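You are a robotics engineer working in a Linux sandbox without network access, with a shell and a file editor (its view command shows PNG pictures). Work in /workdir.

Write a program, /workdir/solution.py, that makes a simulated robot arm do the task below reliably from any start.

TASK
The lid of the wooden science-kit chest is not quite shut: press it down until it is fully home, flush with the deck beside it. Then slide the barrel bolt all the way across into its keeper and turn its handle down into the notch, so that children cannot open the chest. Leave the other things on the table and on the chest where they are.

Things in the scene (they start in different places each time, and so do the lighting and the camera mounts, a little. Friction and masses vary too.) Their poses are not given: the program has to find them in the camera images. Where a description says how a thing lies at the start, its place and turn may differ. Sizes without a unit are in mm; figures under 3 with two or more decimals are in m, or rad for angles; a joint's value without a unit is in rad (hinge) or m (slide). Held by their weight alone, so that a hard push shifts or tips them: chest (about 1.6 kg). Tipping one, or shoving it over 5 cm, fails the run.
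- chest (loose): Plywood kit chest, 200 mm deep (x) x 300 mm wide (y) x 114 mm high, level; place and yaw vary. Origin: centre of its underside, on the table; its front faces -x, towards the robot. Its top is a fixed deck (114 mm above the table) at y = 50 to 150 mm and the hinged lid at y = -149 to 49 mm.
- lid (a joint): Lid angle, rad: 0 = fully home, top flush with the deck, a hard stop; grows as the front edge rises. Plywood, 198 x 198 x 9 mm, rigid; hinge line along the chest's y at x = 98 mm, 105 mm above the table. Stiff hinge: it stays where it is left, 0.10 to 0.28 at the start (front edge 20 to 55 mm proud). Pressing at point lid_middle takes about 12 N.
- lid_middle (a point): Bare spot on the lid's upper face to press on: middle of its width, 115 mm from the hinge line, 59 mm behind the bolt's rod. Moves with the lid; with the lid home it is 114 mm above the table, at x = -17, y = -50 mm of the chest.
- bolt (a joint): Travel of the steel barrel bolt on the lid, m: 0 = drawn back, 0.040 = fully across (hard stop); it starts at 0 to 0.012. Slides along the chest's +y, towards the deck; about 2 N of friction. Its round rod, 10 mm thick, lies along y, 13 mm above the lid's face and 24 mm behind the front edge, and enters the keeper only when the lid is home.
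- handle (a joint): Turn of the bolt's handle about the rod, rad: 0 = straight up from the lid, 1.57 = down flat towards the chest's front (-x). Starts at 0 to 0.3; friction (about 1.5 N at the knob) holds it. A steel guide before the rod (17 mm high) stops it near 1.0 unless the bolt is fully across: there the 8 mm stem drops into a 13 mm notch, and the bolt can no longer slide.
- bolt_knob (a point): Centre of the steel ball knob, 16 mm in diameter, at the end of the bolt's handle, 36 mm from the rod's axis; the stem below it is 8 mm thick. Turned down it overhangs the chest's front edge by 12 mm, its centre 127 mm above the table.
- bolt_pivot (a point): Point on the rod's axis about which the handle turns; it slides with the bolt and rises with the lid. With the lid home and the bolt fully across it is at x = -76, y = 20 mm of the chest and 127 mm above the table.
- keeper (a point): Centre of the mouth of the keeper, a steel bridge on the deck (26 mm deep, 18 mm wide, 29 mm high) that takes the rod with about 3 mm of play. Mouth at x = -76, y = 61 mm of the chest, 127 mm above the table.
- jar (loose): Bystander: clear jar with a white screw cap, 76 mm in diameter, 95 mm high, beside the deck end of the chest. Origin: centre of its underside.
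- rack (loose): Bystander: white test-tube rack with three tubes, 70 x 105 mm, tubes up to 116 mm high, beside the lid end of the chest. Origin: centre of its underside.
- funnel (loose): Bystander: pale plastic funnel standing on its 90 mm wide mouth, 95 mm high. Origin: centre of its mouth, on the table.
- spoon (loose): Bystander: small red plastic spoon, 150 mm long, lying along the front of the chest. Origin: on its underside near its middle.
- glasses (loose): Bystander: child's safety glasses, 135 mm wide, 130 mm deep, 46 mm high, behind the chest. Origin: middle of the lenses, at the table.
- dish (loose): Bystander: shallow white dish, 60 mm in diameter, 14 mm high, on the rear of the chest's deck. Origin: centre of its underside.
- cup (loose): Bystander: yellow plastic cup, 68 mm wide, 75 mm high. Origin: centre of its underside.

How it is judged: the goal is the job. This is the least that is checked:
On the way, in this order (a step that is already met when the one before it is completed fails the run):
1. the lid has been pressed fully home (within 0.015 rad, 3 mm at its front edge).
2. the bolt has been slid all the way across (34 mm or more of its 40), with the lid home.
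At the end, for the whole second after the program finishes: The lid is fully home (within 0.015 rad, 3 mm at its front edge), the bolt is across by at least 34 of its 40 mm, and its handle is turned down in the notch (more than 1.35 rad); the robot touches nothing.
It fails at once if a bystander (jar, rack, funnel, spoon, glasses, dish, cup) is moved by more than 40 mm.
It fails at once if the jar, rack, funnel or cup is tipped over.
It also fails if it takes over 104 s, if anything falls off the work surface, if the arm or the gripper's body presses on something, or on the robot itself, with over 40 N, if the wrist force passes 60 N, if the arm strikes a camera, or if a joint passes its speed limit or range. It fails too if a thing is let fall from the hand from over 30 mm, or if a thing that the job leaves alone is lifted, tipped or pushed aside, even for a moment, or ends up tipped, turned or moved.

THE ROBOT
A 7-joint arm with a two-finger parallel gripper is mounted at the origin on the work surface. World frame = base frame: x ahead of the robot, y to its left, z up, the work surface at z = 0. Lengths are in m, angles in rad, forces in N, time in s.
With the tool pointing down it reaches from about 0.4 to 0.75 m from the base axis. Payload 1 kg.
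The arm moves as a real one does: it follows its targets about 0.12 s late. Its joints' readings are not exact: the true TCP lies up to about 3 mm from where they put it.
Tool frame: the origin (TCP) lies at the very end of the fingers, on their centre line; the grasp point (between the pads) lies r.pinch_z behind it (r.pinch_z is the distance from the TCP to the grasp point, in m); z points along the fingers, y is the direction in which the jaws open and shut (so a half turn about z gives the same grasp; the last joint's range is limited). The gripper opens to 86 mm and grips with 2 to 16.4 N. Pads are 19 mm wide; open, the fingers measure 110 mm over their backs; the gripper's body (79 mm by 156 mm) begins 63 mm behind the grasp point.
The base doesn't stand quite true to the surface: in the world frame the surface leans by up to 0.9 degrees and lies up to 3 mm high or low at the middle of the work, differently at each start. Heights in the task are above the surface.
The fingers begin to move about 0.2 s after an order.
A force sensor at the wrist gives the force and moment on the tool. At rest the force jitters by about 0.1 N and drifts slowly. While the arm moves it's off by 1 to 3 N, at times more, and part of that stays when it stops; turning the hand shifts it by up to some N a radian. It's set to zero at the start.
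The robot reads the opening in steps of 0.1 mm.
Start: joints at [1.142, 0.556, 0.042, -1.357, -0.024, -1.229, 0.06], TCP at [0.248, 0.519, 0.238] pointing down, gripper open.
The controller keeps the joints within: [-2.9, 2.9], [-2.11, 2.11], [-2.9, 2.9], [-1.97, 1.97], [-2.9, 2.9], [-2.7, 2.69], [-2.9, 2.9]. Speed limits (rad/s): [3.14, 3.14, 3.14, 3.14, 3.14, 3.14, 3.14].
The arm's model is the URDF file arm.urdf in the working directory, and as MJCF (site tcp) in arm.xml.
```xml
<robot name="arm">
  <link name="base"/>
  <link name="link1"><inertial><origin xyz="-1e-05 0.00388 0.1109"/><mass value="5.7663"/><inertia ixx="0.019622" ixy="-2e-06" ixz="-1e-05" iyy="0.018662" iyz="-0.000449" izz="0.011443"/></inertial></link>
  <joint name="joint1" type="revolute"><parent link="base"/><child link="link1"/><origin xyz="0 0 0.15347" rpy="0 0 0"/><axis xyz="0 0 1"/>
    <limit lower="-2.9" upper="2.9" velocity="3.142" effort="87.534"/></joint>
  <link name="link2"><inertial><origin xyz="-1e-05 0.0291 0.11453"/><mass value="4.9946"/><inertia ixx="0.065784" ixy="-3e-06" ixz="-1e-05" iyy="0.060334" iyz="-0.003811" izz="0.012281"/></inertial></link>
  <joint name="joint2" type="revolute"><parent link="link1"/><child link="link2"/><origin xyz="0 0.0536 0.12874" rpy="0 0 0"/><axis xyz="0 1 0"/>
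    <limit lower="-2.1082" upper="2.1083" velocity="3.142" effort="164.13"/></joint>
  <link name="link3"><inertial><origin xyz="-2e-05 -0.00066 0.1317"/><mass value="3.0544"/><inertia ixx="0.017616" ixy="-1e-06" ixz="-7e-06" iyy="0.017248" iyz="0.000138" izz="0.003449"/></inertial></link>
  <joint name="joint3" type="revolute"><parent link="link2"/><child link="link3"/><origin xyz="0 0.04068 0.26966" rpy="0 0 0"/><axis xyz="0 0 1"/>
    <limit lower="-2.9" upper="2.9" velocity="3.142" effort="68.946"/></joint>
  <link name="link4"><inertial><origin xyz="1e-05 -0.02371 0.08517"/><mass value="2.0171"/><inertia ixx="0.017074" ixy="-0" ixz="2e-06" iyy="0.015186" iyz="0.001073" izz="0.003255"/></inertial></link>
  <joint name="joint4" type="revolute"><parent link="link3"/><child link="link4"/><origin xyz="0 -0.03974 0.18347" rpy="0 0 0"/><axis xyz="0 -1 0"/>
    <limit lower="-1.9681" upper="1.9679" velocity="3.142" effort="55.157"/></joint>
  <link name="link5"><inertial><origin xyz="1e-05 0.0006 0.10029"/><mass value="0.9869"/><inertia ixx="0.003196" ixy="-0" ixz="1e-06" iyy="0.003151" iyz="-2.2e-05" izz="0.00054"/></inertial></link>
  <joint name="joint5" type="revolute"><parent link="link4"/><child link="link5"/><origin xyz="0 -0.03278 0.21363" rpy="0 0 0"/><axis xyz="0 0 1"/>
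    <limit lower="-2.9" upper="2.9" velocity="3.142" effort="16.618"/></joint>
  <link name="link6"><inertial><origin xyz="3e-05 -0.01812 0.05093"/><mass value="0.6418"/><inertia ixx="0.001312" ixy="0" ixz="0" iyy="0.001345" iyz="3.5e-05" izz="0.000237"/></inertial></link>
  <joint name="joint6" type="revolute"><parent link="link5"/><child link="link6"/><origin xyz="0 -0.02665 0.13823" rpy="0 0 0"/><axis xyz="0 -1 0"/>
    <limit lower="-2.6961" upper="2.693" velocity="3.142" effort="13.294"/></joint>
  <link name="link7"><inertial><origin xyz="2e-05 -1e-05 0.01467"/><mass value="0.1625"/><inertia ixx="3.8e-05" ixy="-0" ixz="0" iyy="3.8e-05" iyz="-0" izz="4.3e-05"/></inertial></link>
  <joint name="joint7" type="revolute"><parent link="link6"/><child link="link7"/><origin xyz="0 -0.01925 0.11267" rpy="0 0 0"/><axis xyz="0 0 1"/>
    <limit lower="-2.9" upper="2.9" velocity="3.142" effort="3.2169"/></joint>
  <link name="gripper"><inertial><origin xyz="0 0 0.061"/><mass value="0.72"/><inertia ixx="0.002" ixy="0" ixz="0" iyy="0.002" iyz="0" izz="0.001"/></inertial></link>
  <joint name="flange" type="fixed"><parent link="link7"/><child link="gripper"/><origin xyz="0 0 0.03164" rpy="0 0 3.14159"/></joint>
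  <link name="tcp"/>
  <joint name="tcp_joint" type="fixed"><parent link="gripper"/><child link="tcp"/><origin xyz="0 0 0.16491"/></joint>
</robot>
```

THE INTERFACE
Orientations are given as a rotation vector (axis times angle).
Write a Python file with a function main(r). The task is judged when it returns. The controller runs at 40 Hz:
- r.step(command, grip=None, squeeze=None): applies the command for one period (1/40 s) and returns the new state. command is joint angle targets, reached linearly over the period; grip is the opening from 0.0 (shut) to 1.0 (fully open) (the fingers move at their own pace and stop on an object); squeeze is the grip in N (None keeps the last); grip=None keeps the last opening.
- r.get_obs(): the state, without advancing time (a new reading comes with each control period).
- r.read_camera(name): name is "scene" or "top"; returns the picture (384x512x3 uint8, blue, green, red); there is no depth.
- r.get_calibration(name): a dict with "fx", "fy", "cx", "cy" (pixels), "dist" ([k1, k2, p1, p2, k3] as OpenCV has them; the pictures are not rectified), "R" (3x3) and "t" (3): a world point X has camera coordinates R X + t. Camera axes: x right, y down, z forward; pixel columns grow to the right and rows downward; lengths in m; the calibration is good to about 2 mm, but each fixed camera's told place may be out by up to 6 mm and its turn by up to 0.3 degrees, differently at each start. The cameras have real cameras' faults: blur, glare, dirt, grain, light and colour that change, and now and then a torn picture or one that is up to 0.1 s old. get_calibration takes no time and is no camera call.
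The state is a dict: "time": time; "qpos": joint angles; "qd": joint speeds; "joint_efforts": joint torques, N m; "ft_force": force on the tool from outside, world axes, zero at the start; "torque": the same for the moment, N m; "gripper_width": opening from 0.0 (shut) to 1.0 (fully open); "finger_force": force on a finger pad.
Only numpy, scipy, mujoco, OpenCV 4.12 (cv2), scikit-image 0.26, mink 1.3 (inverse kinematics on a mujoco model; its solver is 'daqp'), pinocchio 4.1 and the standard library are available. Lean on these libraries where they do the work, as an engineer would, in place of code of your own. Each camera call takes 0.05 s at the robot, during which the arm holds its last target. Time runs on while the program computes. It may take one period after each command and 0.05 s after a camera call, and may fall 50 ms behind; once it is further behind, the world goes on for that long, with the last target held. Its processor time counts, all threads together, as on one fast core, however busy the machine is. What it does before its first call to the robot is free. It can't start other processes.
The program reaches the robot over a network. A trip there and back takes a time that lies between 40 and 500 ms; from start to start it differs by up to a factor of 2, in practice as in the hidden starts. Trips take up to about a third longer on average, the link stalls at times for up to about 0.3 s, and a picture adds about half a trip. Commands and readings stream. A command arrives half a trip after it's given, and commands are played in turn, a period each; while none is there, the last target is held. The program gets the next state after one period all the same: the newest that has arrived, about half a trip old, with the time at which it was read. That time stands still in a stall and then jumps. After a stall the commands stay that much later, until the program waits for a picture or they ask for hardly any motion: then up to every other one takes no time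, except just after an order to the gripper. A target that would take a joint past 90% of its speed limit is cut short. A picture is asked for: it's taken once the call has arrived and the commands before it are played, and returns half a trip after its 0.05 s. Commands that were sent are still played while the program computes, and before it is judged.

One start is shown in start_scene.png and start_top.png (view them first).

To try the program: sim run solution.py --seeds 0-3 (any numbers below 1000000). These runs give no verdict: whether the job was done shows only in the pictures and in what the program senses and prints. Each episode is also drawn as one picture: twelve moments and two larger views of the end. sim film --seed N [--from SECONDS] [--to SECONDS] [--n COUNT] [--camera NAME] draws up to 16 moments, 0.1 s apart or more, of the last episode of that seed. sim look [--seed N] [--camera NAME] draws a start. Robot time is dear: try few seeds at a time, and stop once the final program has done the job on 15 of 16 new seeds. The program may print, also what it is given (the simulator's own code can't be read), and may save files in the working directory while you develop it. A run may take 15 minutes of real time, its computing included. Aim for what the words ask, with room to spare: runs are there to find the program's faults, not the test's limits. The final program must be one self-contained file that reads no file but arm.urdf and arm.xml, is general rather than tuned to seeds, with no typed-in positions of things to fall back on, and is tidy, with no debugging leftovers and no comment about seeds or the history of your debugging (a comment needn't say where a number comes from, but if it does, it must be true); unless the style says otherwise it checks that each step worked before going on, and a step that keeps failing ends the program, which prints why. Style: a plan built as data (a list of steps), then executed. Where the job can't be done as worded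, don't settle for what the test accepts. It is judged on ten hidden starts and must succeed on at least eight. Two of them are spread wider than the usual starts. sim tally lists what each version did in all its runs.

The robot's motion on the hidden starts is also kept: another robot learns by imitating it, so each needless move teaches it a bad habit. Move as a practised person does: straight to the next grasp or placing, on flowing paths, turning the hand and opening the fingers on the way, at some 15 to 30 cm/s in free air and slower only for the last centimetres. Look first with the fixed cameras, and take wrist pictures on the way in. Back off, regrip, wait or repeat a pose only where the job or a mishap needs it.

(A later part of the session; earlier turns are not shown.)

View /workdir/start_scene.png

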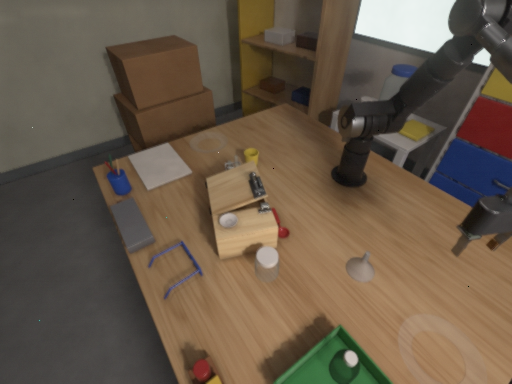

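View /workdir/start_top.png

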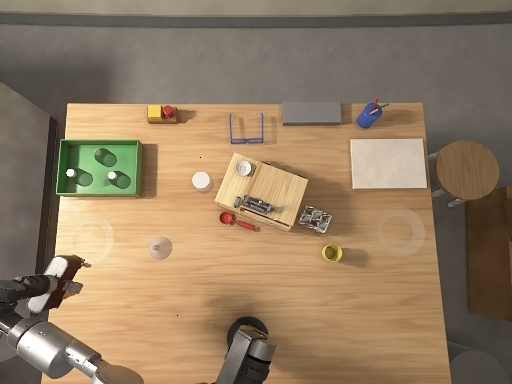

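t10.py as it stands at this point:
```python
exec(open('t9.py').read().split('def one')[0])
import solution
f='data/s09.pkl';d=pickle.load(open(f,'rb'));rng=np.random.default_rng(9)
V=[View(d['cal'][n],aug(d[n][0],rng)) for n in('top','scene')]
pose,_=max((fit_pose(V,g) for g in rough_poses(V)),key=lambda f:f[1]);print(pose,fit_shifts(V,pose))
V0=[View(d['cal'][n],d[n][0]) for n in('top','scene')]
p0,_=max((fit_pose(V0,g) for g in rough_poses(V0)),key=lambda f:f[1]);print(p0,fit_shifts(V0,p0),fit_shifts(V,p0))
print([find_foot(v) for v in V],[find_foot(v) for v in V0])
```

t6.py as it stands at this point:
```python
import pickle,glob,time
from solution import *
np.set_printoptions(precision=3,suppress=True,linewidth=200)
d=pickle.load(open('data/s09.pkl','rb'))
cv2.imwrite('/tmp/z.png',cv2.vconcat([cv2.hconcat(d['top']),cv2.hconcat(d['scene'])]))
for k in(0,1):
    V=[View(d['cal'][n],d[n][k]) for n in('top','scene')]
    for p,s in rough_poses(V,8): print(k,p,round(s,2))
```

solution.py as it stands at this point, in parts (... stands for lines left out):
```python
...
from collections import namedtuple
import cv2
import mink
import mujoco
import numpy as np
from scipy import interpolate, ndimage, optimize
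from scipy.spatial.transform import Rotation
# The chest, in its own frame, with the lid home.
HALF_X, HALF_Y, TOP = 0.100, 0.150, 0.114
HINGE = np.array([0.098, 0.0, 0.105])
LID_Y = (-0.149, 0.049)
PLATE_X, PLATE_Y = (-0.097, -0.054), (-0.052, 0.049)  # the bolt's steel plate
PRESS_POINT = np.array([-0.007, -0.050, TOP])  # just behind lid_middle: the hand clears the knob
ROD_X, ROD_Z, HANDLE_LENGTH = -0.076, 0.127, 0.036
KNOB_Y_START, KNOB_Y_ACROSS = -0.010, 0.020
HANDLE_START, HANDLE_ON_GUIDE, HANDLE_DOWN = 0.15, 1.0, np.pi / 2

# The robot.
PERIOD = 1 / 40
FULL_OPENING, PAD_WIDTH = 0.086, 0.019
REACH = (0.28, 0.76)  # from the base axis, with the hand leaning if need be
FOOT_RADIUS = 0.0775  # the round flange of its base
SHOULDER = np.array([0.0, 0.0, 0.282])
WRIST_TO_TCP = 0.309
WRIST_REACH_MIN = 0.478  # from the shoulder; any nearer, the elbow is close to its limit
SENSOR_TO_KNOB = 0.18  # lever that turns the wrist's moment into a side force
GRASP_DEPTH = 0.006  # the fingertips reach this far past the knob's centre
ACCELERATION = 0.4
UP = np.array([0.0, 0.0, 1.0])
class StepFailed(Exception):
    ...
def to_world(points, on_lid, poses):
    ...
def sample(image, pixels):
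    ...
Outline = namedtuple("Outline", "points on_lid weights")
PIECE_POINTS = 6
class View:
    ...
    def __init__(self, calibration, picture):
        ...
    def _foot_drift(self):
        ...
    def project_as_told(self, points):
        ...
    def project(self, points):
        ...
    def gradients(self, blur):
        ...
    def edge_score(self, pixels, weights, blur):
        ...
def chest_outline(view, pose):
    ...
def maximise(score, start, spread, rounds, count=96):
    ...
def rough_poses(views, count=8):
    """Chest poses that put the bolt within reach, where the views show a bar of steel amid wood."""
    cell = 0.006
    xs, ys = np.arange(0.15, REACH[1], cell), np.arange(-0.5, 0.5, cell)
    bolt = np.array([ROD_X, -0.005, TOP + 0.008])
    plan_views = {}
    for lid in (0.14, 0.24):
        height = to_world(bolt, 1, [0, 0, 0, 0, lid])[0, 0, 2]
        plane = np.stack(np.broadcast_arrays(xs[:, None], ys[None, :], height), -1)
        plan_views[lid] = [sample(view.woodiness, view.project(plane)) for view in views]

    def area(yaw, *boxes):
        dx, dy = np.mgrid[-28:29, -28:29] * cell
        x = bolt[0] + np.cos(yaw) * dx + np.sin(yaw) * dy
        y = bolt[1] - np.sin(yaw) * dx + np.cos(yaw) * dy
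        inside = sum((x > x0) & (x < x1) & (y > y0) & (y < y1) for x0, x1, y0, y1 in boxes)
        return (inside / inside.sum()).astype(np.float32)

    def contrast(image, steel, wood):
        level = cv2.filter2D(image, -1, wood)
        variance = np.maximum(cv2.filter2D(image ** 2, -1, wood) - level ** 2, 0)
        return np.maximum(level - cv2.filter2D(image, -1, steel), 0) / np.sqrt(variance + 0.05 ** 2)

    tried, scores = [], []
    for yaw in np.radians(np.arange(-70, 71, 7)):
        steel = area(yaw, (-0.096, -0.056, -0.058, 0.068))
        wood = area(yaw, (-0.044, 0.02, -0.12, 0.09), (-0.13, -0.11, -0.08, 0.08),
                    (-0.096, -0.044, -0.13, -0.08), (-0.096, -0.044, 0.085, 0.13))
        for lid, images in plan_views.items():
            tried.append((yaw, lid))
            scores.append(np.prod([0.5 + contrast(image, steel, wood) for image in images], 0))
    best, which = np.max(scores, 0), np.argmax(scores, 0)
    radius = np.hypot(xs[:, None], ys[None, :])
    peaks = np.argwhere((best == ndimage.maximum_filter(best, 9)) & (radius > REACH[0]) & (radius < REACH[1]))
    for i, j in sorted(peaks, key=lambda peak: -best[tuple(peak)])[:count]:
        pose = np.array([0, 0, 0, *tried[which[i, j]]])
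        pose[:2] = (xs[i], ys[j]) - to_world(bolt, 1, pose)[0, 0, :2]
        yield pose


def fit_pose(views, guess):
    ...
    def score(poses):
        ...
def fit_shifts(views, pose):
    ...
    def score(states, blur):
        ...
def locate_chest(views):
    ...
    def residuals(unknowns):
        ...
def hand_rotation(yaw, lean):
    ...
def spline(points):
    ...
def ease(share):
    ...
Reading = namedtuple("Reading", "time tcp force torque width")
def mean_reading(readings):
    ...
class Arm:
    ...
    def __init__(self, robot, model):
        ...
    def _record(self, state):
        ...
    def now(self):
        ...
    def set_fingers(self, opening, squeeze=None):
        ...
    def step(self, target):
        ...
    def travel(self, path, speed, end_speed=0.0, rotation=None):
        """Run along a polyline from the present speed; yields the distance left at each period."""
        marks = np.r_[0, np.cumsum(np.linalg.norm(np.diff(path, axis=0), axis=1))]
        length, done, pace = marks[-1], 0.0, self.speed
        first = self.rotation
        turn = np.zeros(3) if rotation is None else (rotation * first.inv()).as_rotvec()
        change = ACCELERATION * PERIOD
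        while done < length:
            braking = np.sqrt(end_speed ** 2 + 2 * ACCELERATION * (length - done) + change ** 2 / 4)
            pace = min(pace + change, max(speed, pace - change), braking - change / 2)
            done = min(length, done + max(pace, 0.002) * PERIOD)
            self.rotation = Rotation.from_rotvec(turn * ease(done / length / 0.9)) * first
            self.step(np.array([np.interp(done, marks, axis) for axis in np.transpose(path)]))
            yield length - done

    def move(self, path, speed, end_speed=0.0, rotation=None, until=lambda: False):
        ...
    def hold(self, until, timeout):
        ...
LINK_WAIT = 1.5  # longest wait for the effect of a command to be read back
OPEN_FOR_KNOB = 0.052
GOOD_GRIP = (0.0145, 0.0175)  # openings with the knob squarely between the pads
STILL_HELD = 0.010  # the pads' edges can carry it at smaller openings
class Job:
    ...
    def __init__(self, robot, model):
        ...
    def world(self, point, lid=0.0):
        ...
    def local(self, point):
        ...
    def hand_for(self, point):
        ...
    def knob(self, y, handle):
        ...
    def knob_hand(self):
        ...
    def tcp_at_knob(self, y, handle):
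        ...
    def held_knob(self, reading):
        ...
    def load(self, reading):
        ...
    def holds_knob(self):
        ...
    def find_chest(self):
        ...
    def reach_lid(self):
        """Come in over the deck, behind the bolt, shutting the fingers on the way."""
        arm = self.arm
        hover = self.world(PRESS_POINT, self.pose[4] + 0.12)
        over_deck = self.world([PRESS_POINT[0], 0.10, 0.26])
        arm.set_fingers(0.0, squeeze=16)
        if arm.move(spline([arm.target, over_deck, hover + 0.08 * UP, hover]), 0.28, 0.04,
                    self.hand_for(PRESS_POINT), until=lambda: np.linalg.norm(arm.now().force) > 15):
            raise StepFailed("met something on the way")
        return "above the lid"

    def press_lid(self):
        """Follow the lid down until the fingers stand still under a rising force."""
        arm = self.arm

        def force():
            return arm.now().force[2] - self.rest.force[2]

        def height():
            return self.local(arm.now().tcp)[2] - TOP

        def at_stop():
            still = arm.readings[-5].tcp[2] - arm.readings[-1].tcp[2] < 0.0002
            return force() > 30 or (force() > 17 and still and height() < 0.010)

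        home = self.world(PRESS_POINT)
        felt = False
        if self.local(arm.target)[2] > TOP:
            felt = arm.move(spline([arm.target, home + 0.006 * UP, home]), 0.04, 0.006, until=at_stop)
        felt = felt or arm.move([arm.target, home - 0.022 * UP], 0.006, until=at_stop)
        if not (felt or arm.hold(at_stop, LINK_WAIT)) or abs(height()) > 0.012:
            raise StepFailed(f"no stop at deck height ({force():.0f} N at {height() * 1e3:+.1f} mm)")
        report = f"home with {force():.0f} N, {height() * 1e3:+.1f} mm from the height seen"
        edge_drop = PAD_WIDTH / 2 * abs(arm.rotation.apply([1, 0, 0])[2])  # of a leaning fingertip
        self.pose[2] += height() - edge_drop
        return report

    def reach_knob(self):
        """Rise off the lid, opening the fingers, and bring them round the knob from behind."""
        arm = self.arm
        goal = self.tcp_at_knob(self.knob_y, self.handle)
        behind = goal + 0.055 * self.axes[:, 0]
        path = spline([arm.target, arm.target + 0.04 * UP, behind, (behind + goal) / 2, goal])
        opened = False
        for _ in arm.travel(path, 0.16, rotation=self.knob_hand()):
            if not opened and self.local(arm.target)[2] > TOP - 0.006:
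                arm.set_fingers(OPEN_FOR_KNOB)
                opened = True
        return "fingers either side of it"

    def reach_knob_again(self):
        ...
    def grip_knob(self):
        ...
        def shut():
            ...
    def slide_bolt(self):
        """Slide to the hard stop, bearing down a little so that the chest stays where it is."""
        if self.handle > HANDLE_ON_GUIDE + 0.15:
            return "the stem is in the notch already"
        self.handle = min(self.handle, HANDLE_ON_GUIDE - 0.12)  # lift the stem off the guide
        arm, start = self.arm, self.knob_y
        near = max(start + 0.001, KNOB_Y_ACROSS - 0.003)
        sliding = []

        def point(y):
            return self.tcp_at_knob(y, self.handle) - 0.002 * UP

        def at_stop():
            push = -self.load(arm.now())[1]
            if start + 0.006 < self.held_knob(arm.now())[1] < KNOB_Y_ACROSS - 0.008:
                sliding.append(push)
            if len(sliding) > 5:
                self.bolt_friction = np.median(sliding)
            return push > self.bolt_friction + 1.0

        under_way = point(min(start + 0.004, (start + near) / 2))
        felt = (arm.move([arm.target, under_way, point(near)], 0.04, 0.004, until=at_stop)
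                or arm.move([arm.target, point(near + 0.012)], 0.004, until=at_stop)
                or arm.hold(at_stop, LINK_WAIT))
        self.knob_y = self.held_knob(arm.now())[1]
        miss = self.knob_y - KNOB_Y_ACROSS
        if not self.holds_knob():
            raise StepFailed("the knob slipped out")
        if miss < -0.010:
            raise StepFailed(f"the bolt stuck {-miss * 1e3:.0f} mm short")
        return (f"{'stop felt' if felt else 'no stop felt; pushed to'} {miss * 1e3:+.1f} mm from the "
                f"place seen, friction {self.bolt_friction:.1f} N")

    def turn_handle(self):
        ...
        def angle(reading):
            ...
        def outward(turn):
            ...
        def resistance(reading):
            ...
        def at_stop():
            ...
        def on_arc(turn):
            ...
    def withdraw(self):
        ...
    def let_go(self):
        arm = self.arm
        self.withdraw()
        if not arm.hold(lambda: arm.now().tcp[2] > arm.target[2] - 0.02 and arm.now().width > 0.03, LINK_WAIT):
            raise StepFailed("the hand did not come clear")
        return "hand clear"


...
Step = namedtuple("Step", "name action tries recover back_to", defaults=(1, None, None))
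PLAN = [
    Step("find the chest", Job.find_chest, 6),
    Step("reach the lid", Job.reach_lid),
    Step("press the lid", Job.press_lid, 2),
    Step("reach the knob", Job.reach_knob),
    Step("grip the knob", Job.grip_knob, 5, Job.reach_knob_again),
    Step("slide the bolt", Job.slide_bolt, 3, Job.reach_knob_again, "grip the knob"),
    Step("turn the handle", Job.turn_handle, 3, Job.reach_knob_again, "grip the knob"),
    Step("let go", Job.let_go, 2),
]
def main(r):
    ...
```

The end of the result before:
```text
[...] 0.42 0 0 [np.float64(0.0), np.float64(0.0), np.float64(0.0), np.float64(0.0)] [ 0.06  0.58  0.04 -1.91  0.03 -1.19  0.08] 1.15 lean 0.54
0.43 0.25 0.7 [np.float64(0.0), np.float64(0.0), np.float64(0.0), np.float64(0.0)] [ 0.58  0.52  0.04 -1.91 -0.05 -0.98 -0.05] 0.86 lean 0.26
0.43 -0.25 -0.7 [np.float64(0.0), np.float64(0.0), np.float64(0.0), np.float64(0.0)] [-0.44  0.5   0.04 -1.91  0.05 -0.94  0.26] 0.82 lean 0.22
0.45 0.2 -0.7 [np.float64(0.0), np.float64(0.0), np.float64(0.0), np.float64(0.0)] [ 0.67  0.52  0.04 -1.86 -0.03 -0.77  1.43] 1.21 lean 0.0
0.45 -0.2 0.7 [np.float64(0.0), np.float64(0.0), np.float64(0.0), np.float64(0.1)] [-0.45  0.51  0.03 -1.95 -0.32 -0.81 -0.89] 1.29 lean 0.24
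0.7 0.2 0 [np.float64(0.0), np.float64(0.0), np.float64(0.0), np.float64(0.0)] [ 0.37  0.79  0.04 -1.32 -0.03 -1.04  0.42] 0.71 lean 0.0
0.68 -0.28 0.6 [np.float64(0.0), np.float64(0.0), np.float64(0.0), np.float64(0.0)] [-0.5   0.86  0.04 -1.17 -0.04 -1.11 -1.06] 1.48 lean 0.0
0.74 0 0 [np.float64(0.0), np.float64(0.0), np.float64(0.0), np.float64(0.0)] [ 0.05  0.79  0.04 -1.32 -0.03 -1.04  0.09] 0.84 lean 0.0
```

```bash
cd /workdir; python - <<'E'
s=open('solution.py').read()
def rep(a,b,n=1):
    global s
    assert s.count(a)==n,a
    s=s.replace(a,b)
rep("""    peaks = np.argwhere((best == ndimage.maximum_filter(best, 9)) & (radius > REACH[0]) & (radius < REACH[1]))
""","""    in_reach = (radius > REACH[0]) & (radius < REACH[1])
    peaks = np.argwhere((best == ndimage.maximum_filter(best, 9)) & in_reach)
""")
rep("""        self.withdraw()
        if not arm.hold(lambda: arm.now().tcp[2] > arm.target[2] - 0.02 and arm.now().width > 0.03, LINK_WAIT):
""","""
        def clear():
            return arm.now().tcp[2] > arm.target[2] - 0.02 and arm.now().width > 0.03

        self.withdraw()
        if not arm.hold(clear, LINK_WAIT):
""")
rep("yields the distance left at each period","yields after each period")
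rep("            yield length - done\n","            yield\n")
rep("KNOB_Y_START, KNOB_Y_ACROSS = -0.010, 0.020\n","KNOB_Y_START, KNOB_Y_ACROSS = -0.010, 0.020  # the knob starts between -0.020 and -0.008\n")
rep("""        if miss < -0.010:
""","""        if miss < -0.010:  # a smaller shortfall shows in the next step: the stem misses the notch
""")
rep("""        return "fingers either side of it"
""","""        return "fingers sent to either side of it"
""")
rep("""        arm = self.arm
        goal = self.tcp_at_knob(self.knob_y, self.handle)
        behind""","""        arm = self.arm
        goal = self.tcp_at_knob(self.knob_y, self.handle)
        behind""")
open('solution.py','w').write(s)
E
python -c "import solution"; md5sum solution.py; sim run solution.py --seeds 100-103 | tee f1.txt | grep -v 'reach the\|let go\|printed'
```

```text
45d0a04168e16d0179889bd931cda0bb  solution.py
seed 100: ran (19.16 s, 0.61 s of it while the program computed)
  peaks (forces smoothed over 0.04 s; joint_speed as a share of its limit): {'wrist_N': 25.91, 'joint_speed': 0.18}
    find the chest: at (0.621, -0.045), yaw 0.03, lid 0.24 (edges 1.51, misfit 3.1)
    press the lid: home with 17 N, +0.7 mm from the height seen
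    grip the knob: held, fingers 15.2 mm apart
    slide the bolt: stop felt +1.9 mm from the place seen, friction 2.2 N
    turn the handle: on its stop with the hand at 1.61 rad, 1.6 N through the notch
    the chest is shut and bolted
seed 101: ran (16.42 s, 0.59 s of it while the program computed)
  peaks (forces smoothed over 0.04 s; joint_speed as a share of its limit): {'wrist_N': 25.85, 'joint_speed': 0.18}
    find the chest: at (0.589, -0.047), yaw -0.30, lid 0.10 (edges 1.40, misfit 2.9)
    press the lid: home with 17 N, -2.3 mm from the height seen
    grip the knob: held, fingers 15.2 mm apart
    slide the bolt: stop felt +1.3 mm from the place seen, friction 2.2 N
    turn the handle: on its stop with the hand at 1.60 rad, 1.6 N through the notch
    the chest is shut and bolted
seed 102: ran (15.17 s, 0.63 s of it while the program computed)
  peaks (forces smoothed over 0.04 s; joint_speed as a share of its limit): {'wrist_N': 30.36, 'joint_speed': 0.23}
    find the chest: at (0.489, -0.097), yaw -0.59, lid 0.23 (edges 1.47, misfit 1.8)
    press the lid: home with 17 N, -0.5 mm from the height seen
    grip the knob: held, fingers 15.2 mm apart
    slide the bolt: stop felt -3.8 mm from the place seen, friction 2.4 N
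    turn the handle: on its stop with the hand at 1.57 rad, 1.2 N through the notch
    the chest is shut and bolted
seed 103: ran (17.37 s, 0.62 s of it while the program computed)
  peaks (forces smoothed over 0.04 s; joint_speed as a share of its limit): {'wrist_N': 26.99, 'joint_speed': 0.19}
    find the chest: at (0.520, 0.037), yaw 0.34, lid 0.21 (edges 1.18, misfit 3.0)
    press the lid: home with 18 N, -3.1 mm from the height seen
    grip the knob: held, fingers 15.2 mm apart
    slide the bolt: stop felt -1.9 mm from the place seen, friction 2.1 N
    turn the handle: on its stop with the hand at 1.70 rad, 1.5 N through the notch
    the chest is shut and bolted
seed 100 drawn, picture: /workdir/pics/film_51_100.png
seed 101 drawn, picture: /workdir/pics/film_51_101.png
seed 102 drawn, picture: /workdir/pics/film_51_102.png
seed 103 drawn, picture: /workdir/pics/film_51_103.png
4 run
```

```bash
cd /workdir; sim run solution.py --seeds 104-109 | tee f2.txt | grep -v 'reach the\|let go\|printed\|drawn'
```

View /workdir/pics/film_51_102.png

```text
seed 104: ran (14.52 s, 0.57 s of it while the program computed)
  peaks (forces smoothed over 0.04 s; joint_speed as a share of its limit): {'wrist_N': 25.68, 'joint_speed': 0.19}
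    find the chest: at (0.519, -0.078), yaw -0.59, lid 0.19 (edges 1.41, misfit 2.3)
    press the lid: home with 17 N, +2.3 mm from the height seen
    grip the knob: held, fingers 15.2 mm apart
    slide the bolt: stop felt -3.0 mm from the place seen, friction 2.3 N
    turn the handle: on its stop with the hand at 1.59 rad, 1.4 N through the notch
    the chest is shut and bolted
seed 105: ran (14.56 s, 0.57 s of it while the program computed)
  peaks (forces smoothed over 0.04 s; joint_speed as a share of its limit): {'wrist_N': 27.96, 'joint_speed': 0.18}
    find the chest: at (0.533, 0.030), yaw -0.05, lid 0.20 (edges 1.41, misfit 4.2)
    press the lid: home with 20 N, +5.2 mm from the height seen
    grip the knob: held, fingers 15.2 mm apart
    slide the bolt: stop felt -2.1 mm from the place seen, friction 2.3 N
    turn the handle: on its stop with the hand at 1.59 rad, 1.6 N through the notch
    the chest is shut and bolted
seed 106: ran (17.92 s, 0.61 s of it while the program computed)
  peaks (forces smoothed over 0.04 s; joint_speed as a share of its limit): {'wrist_N': 26.73, 'joint_speed': 0.18}
    find the chest: at (0.625, -0.031), yaw 0.27, lid 0.26 (edges 1.28, misfit 1.4)
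    press the lid: home with 17 N, +2.2 mm from the height seen
    grip the knob: held, fingers 15.2 mm apart
    slide the bolt: stop felt -1.1 mm from the place seen, friction 2.3 N
    turn the handle: on its stop with the hand at 1.65 rad, 2.0 N through the notch
    the chest is shut and bolted
seed 107: ran (16.17 s, 0.58 s of it while the program computed)
  peaks (forces smoothed over 0.04 s; joint_speed as a share of its limit): {'wrist_N': 25.65, 'joint_speed': 0.2}
    find the chest: at (0.522, -0.091), yaw 0.06, lid 0.22 (edges 1.32, misfit 3.4)
    press the lid: home with 18 N, +4.8 mm from the height seen
    grip the knob: held, fingers 15.2 mm apart
    slide the bolt: stop felt -0.8 mm from the place seen, friction 2.2 N
    turn the handle: on its stop with the hand at 1.65 rad, 1.7 N through the notch
    the chest is shut and bolted
seed 108: ran (14.82 s, 0.53 s of it while the program computed)
  peaks (forces smoothed over 0.04 s; joint_speed as a share of its limit): {'wrist_N': 24.88, 'joint_speed': 0.19}
    find the chest: at (0.516, -0.035), yaw -0.09, lid 0.16 (edges 1.39, misfit 2.2)
    press the lid: home with 17 N, +2.4 mm from the height seen
    grip the knob: held, fingers 15.2 mm apart
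    slide the bolt: stop felt -1.2 mm from the place seen, friction 2.3 N
    turn the handle: on its stop with the hand at 1.63 rad, 1.7 N through the notch
    the chest is shut and bolted
seed 109: ran (17.47 s, 0.51 s of it while the program computed)
  peaks (forces smoothed over 0.04 s; joint_speed as a share of its limit): {'wrist_N': 27.48, 'joint_speed': 0.19}
    find the chest: at (0.544, -0.051), yaw -0.05, lid 0.21 (edges 1.31, misfit 2.7)
    press the lid: home with 17 N, +4.9 mm from the height seen
    grip the knob: held, fingers 15.2 mm apart
    slide the bolt: stop felt +0.5 mm from the place seen, friction 2.1 N
    turn the handle: on its stop with the hand at 1.73 rad, 2.5 N through the notch
    the chest is shut and bolted
6 run
```

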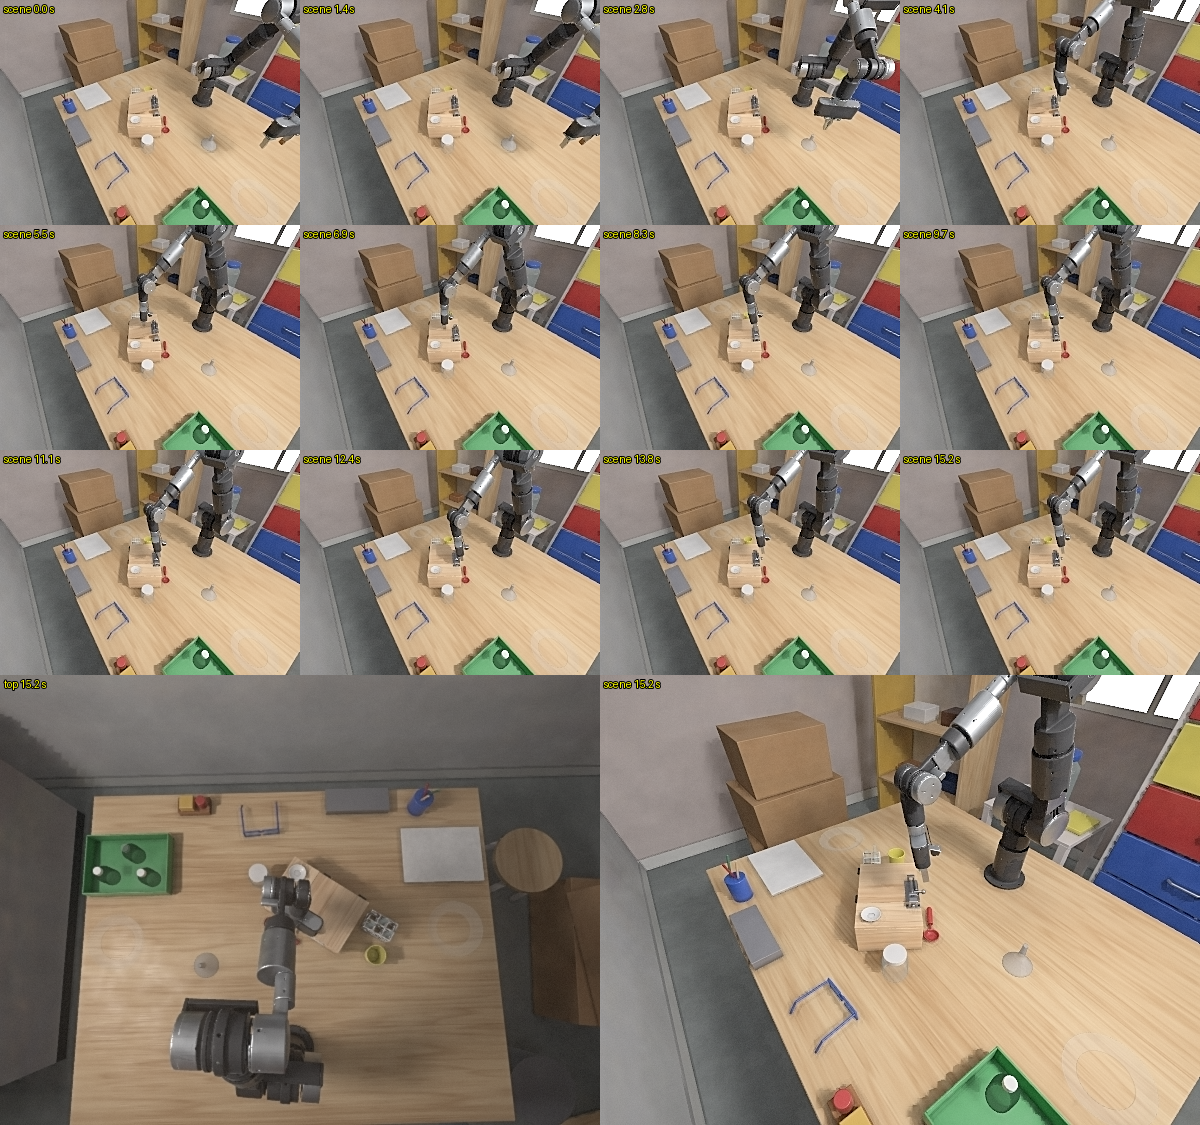

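```bash
cd /workdir; sim run solution.py --seeds 110-115 | tee f3.txt | grep -v 'reach the\|let go\|printed\|drawn'; python - <<'E'
import re,cv2,pickle,numpy as np
from solution import View
t=open('f1.txt').read()+open('f2.txt').read()+open('f3.txt').read()
P={int(s):(float(x),float(y)) for s,x,y in re.findall(r'seed (\d+): ran.*?at \(([-\d.]+), ([-\d.]+)\)',t,re.S)}
d=pickle.load(open('data/s02.pkl','rb'));v=View(d['cal']['scene'],d['scene'][0]);ims=[]
for s,f in re.findall(r'seed (\d+) drawn, picture: (\S+)',t):
    im=cv2.imread(f)[675:,600:];c=(v.project(np.r_[P[int(s)],.09])*600/512).astype(int)
    a=cv2.resize(im[c[1]-70:c[1]+70,c[0]-70:c[0]+80],None,fx=3,fy=3,interpolation=cv2.INTER_CUBIC);cv2.putText(a,s,(5,25),0,.8,(0,0,0),2);ims.append(a)
cv2.imwrite('/tmp/z.png',cv2.vconcat([cv2.hconcat(ims[i:i+4]) for i in range(0,16,4)]))
E
sim tally solution.py; md5sum solution.py
```

View /tmp/z.png

```text
seed 110: ran (17.14 s, 0.59 s of it while the program computed)
  peaks (forces smoothed over 0.04 s; joint_speed as a share of its limit): {'wrist_N': 24.76, 'joint_speed': 0.18}
    find the chest: at (0.548, 0.068), yaw 0.45, lid 0.14 (edges 1.36, misfit 3.3)
    press the lid: home with 17 N, +0.6 mm from the height seen
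    grip the knob: held, fingers 15.2 mm apart
    slide the bolt: stop felt -1.1 mm from the place seen, friction 2.1 N
    turn the handle: on its stop with the hand at 1.72 rad, 2.1 N through the notch
    the chest is shut and bolted
seed 111: ran (16.61 s, 0.56 s of it while the program computed)
  peaks (forces smoothed over 0.04 s; joint_speed as a share of its limit): {'wrist_N': 27.46, 'joint_speed': 0.18}
    find the chest: at (0.564, 0.007), yaw -0.05, lid 0.25 (edges 1.38, misfit 1.9)
    press the lid: home with 17 N, +4.5 mm from the height seen
    grip the knob: held, fingers 15.2 mm apart
    slide the bolt: stop felt -0.4 mm from the place seen, friction 2.2 N
    turn the handle: on its stop with the hand at 1.62 rad, 1.8 N through the notch
    the chest is shut and bolted
seed 112: ran (15.77 s, 0.57 s of it while the program computed)
  peaks (forces smoothed over 0.04 s; joint_speed as a share of its limit): {'wrist_N': 26.24, 'joint_speed': 0.17}
    find the chest: at (0.573, 0.113), yaw -0.26, lid 0.10 (edges 1.51, misfit 2.4)
    press the lid: home with 17 N, -2.5 mm from the height seen
    grip the knob: held, fingers 15.2 mm apart
    slide the bolt: stop felt -1.6 mm from the place seen, friction 2.4 N
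    turn the handle: on its stop with the hand at 1.62 rad, 1.8 N through the notch
    the chest is shut and bolted
seed 113: ran (15.92 s, 0.57 s of it while the program computed)
  peaks (forces smoothed over 0.04 s; joint_speed as a share of its limit): {'wrist_N': 25.06, 'joint_speed': 0.2}
    find the chest: at (0.526, -0.159), yaw -0.28, lid 0.18 (edges 1.46, misfit 2.0)
    press the lid: home with 17 N, +2.9 mm from the height seen
    grip the knob: held, fingers 15.2 mm apart
    slide the bolt: stop felt -1.7 mm from the place seen, friction 2.3 N
    turn the handle: on its stop with the hand at 1.63 rad, 2.0 N through the notch
    the chest is shut and bolted
seed 114: ran (16.32 s, 0.56 s of it while the program computed)
  peaks (forces smoothed over 0.04 s; joint_speed as a share of its limit): {'wrist_N': 25.28, 'joint_speed': 0.21}
    find the chest: at (0.507, -0.062), yaw 0.02, lid 0.24 (edges 1.21, misfit 2.5)
    press the lid: home with 17 N, +1.0 mm from the height seen
    grip the knob: held, fingers 15.2 mm apart
    slide the bolt: stop felt -0.6 mm from the place seen, friction 2.1 N
    turn the handle: on its stop with the hand at 1.67 rad, 2.0 N through the notch
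    the chest is shut and bolted
seed 115: ran (15.22 s, 0.57 s of it while the program computed)
  peaks (forces smoothed over 0.04 s; joint_speed as a share of its limit): {'wrist_N': 24.64, 'joint_speed': 0.17}
    find the chest: at (0.578, 0.059), yaw -0.02, lid 0.12 (edges 1.31, misfit 2.6)
    press the lid: home with 17 N, +1.0 mm from the height seen
    grip the knob: held, fingers 15.2 mm apart
    slide the bolt: stop felt -1.4 mm from the place seen, friction 2.3 N
    turn the handle: on its stop with the hand at 1.63 rad, 1.4 N through the notch
    the chest is shut and bolted
6 run
versions 1-6: 27 runs
version 7, dev.py: 6 runs, on seeds 1-3,9,11-12; peak wrist force 29 N, highest fall 0 mm, largest shift of a thing to be left alone 2 mm
version 8, dev.py: 4 runs, on seeds 2,9-11; peak wrist force 29 N, highest fall 0 mm, largest shift of a thing to be left alone 2 mm
version 9, dev.py: 1 runs, on seeds 9; peak wrist force 26 N, highest fall 0 mm, largest shift of a thing to be left alone 3 mm
version 10, dev.py: 1 runs, on seeds 2; peak wrist force 28 N, highest fall 0 mm, largest shift of a thing to be left alone 0 mm
version 11, dev.py: 1 runs, on seeds 1; peak wrist force 23 N, highest fall 0 mm, largest shift of a thing to be left alone 2 mm
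version 12, dev.py: 1 runs, on seeds 10; peak wrist force 26 N, highest fall 0 mm, largest shift of a thing to be left alone 3 mm
version 13, dev.py: 1 runs, on seeds 2; peak wrist force 28 N, highest fall 0 mm, largest shift of a thing to be left alone 0 mm
version 14, dev.py: 1 runs, on seeds 10; peak wrist force 26 N, highest fall 0 mm, largest shift of a thing to be left alone 4 mm
version 15, dev.py: 2 runs, on seeds 7,14; peak wrist force 27 N, highest fall 0 mm, largest shift of a thing to be left alone 1 mm
version 16, dev.py: 1 runs, on seeds 10; peak wrist force 26 N, highest fall 0 mm, largest shift of a thing to be left alone 4 mm
version 17, dev.py: 1 runs, on seeds 10; peak wrist force 26 N, highest fall 0 mm, largest shift of a thing to be left alone 4 mm
version 18, solution.py as it stands: 16 runs, on seeds 100-115; peak wrist force 30 N, highest fall 0 mm, largest shift of a thing to be left alone 3 mm
45d0a04168e16d0179889bd931cda0bb  solution.py
```

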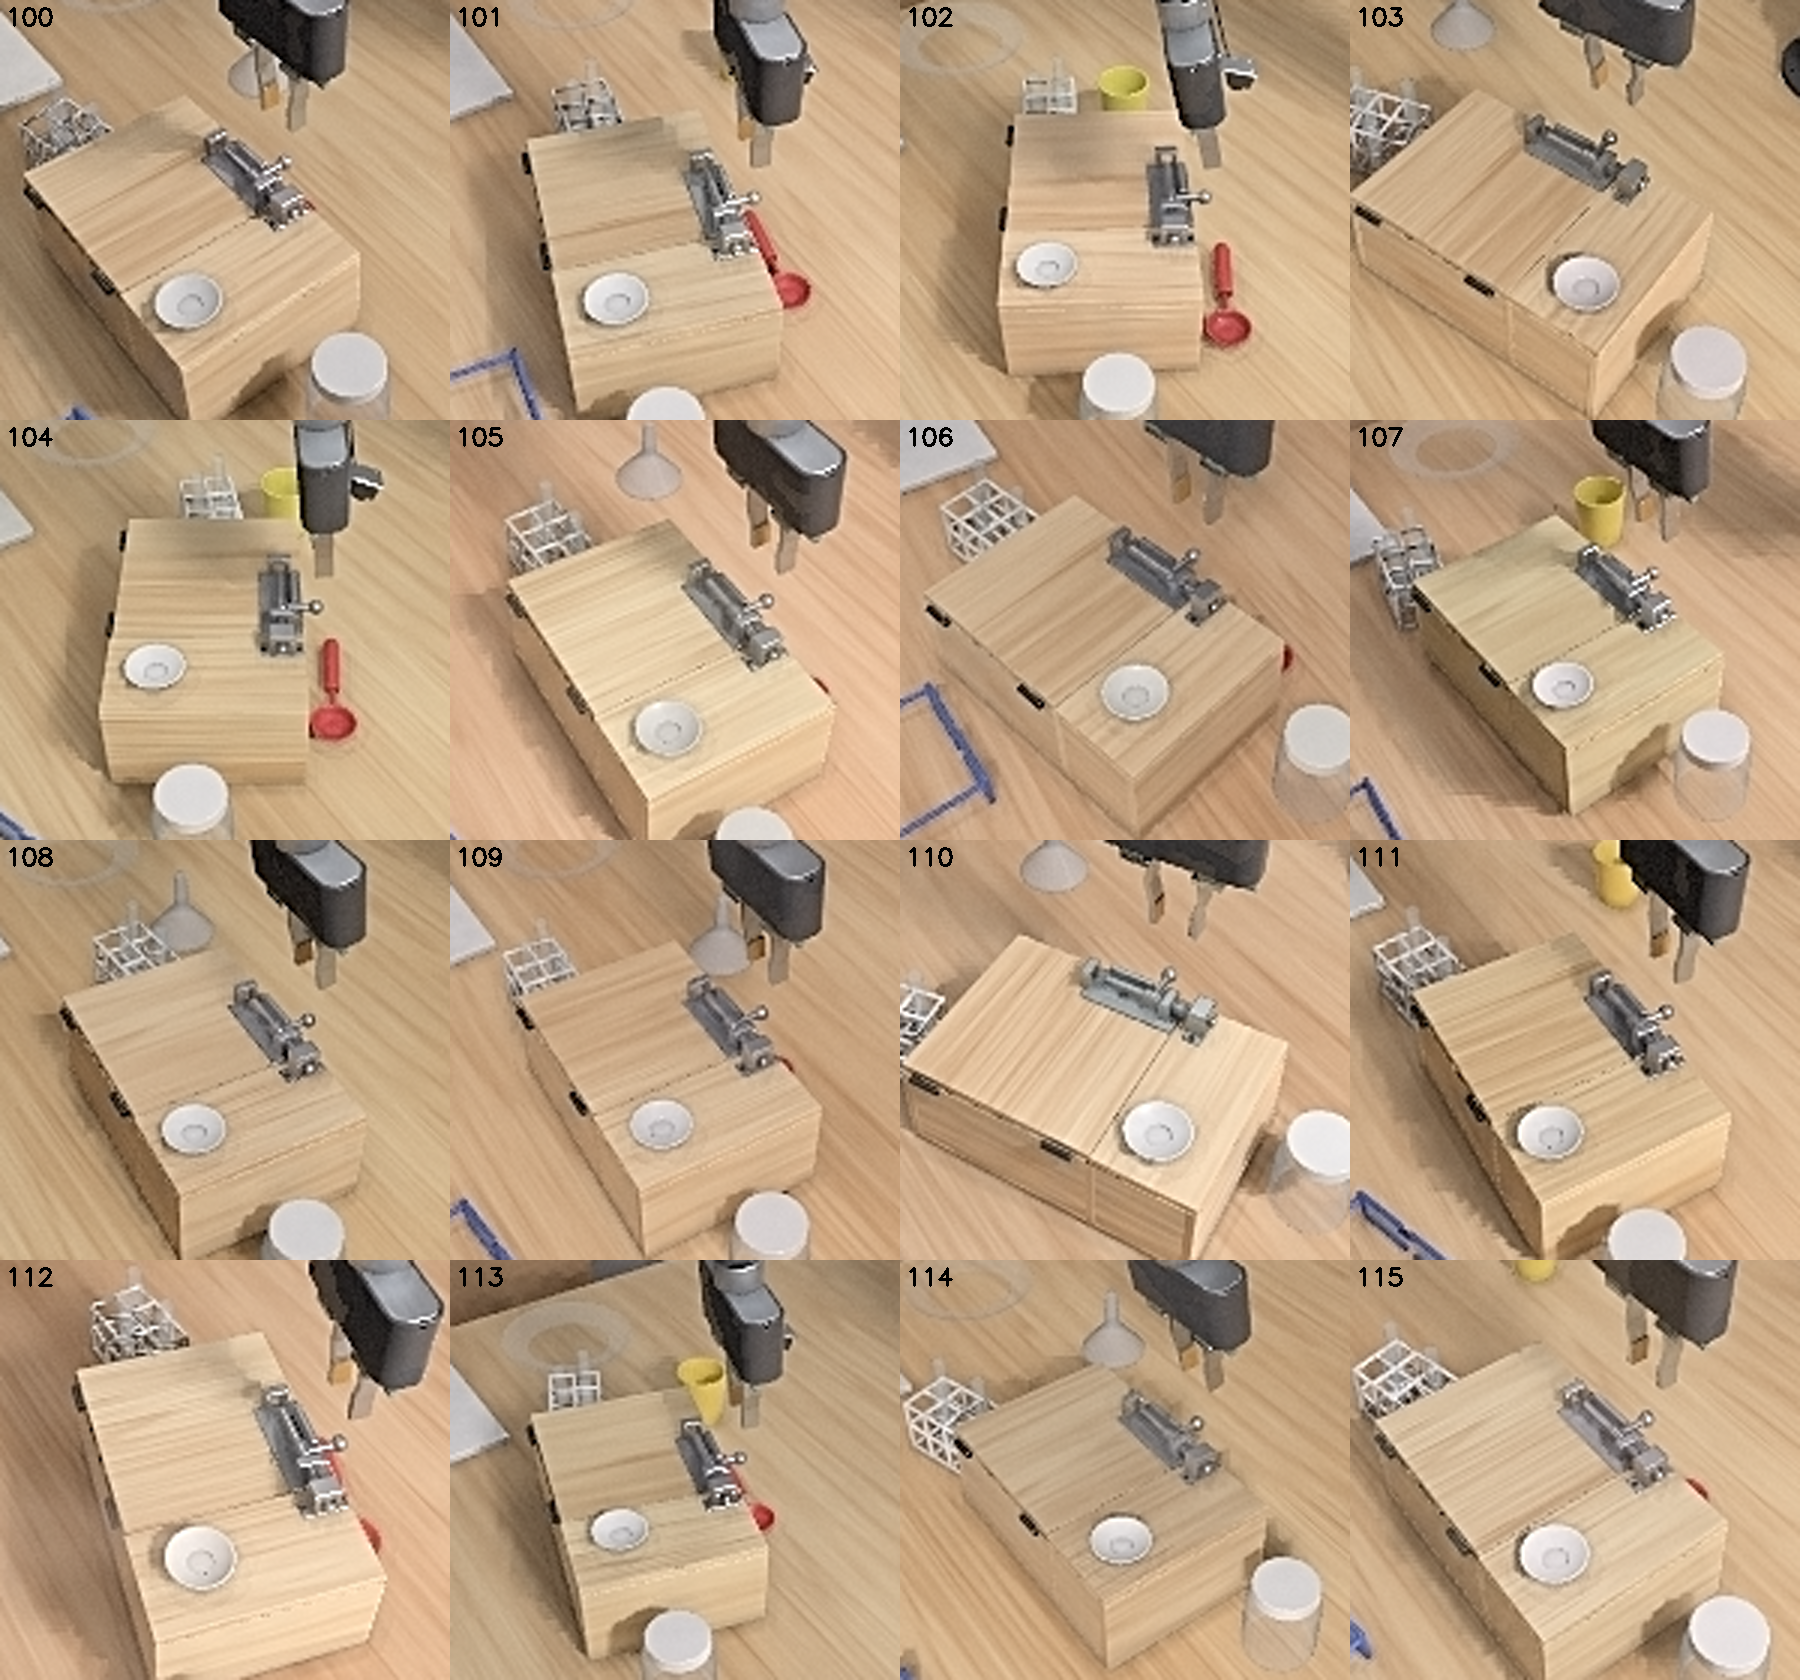

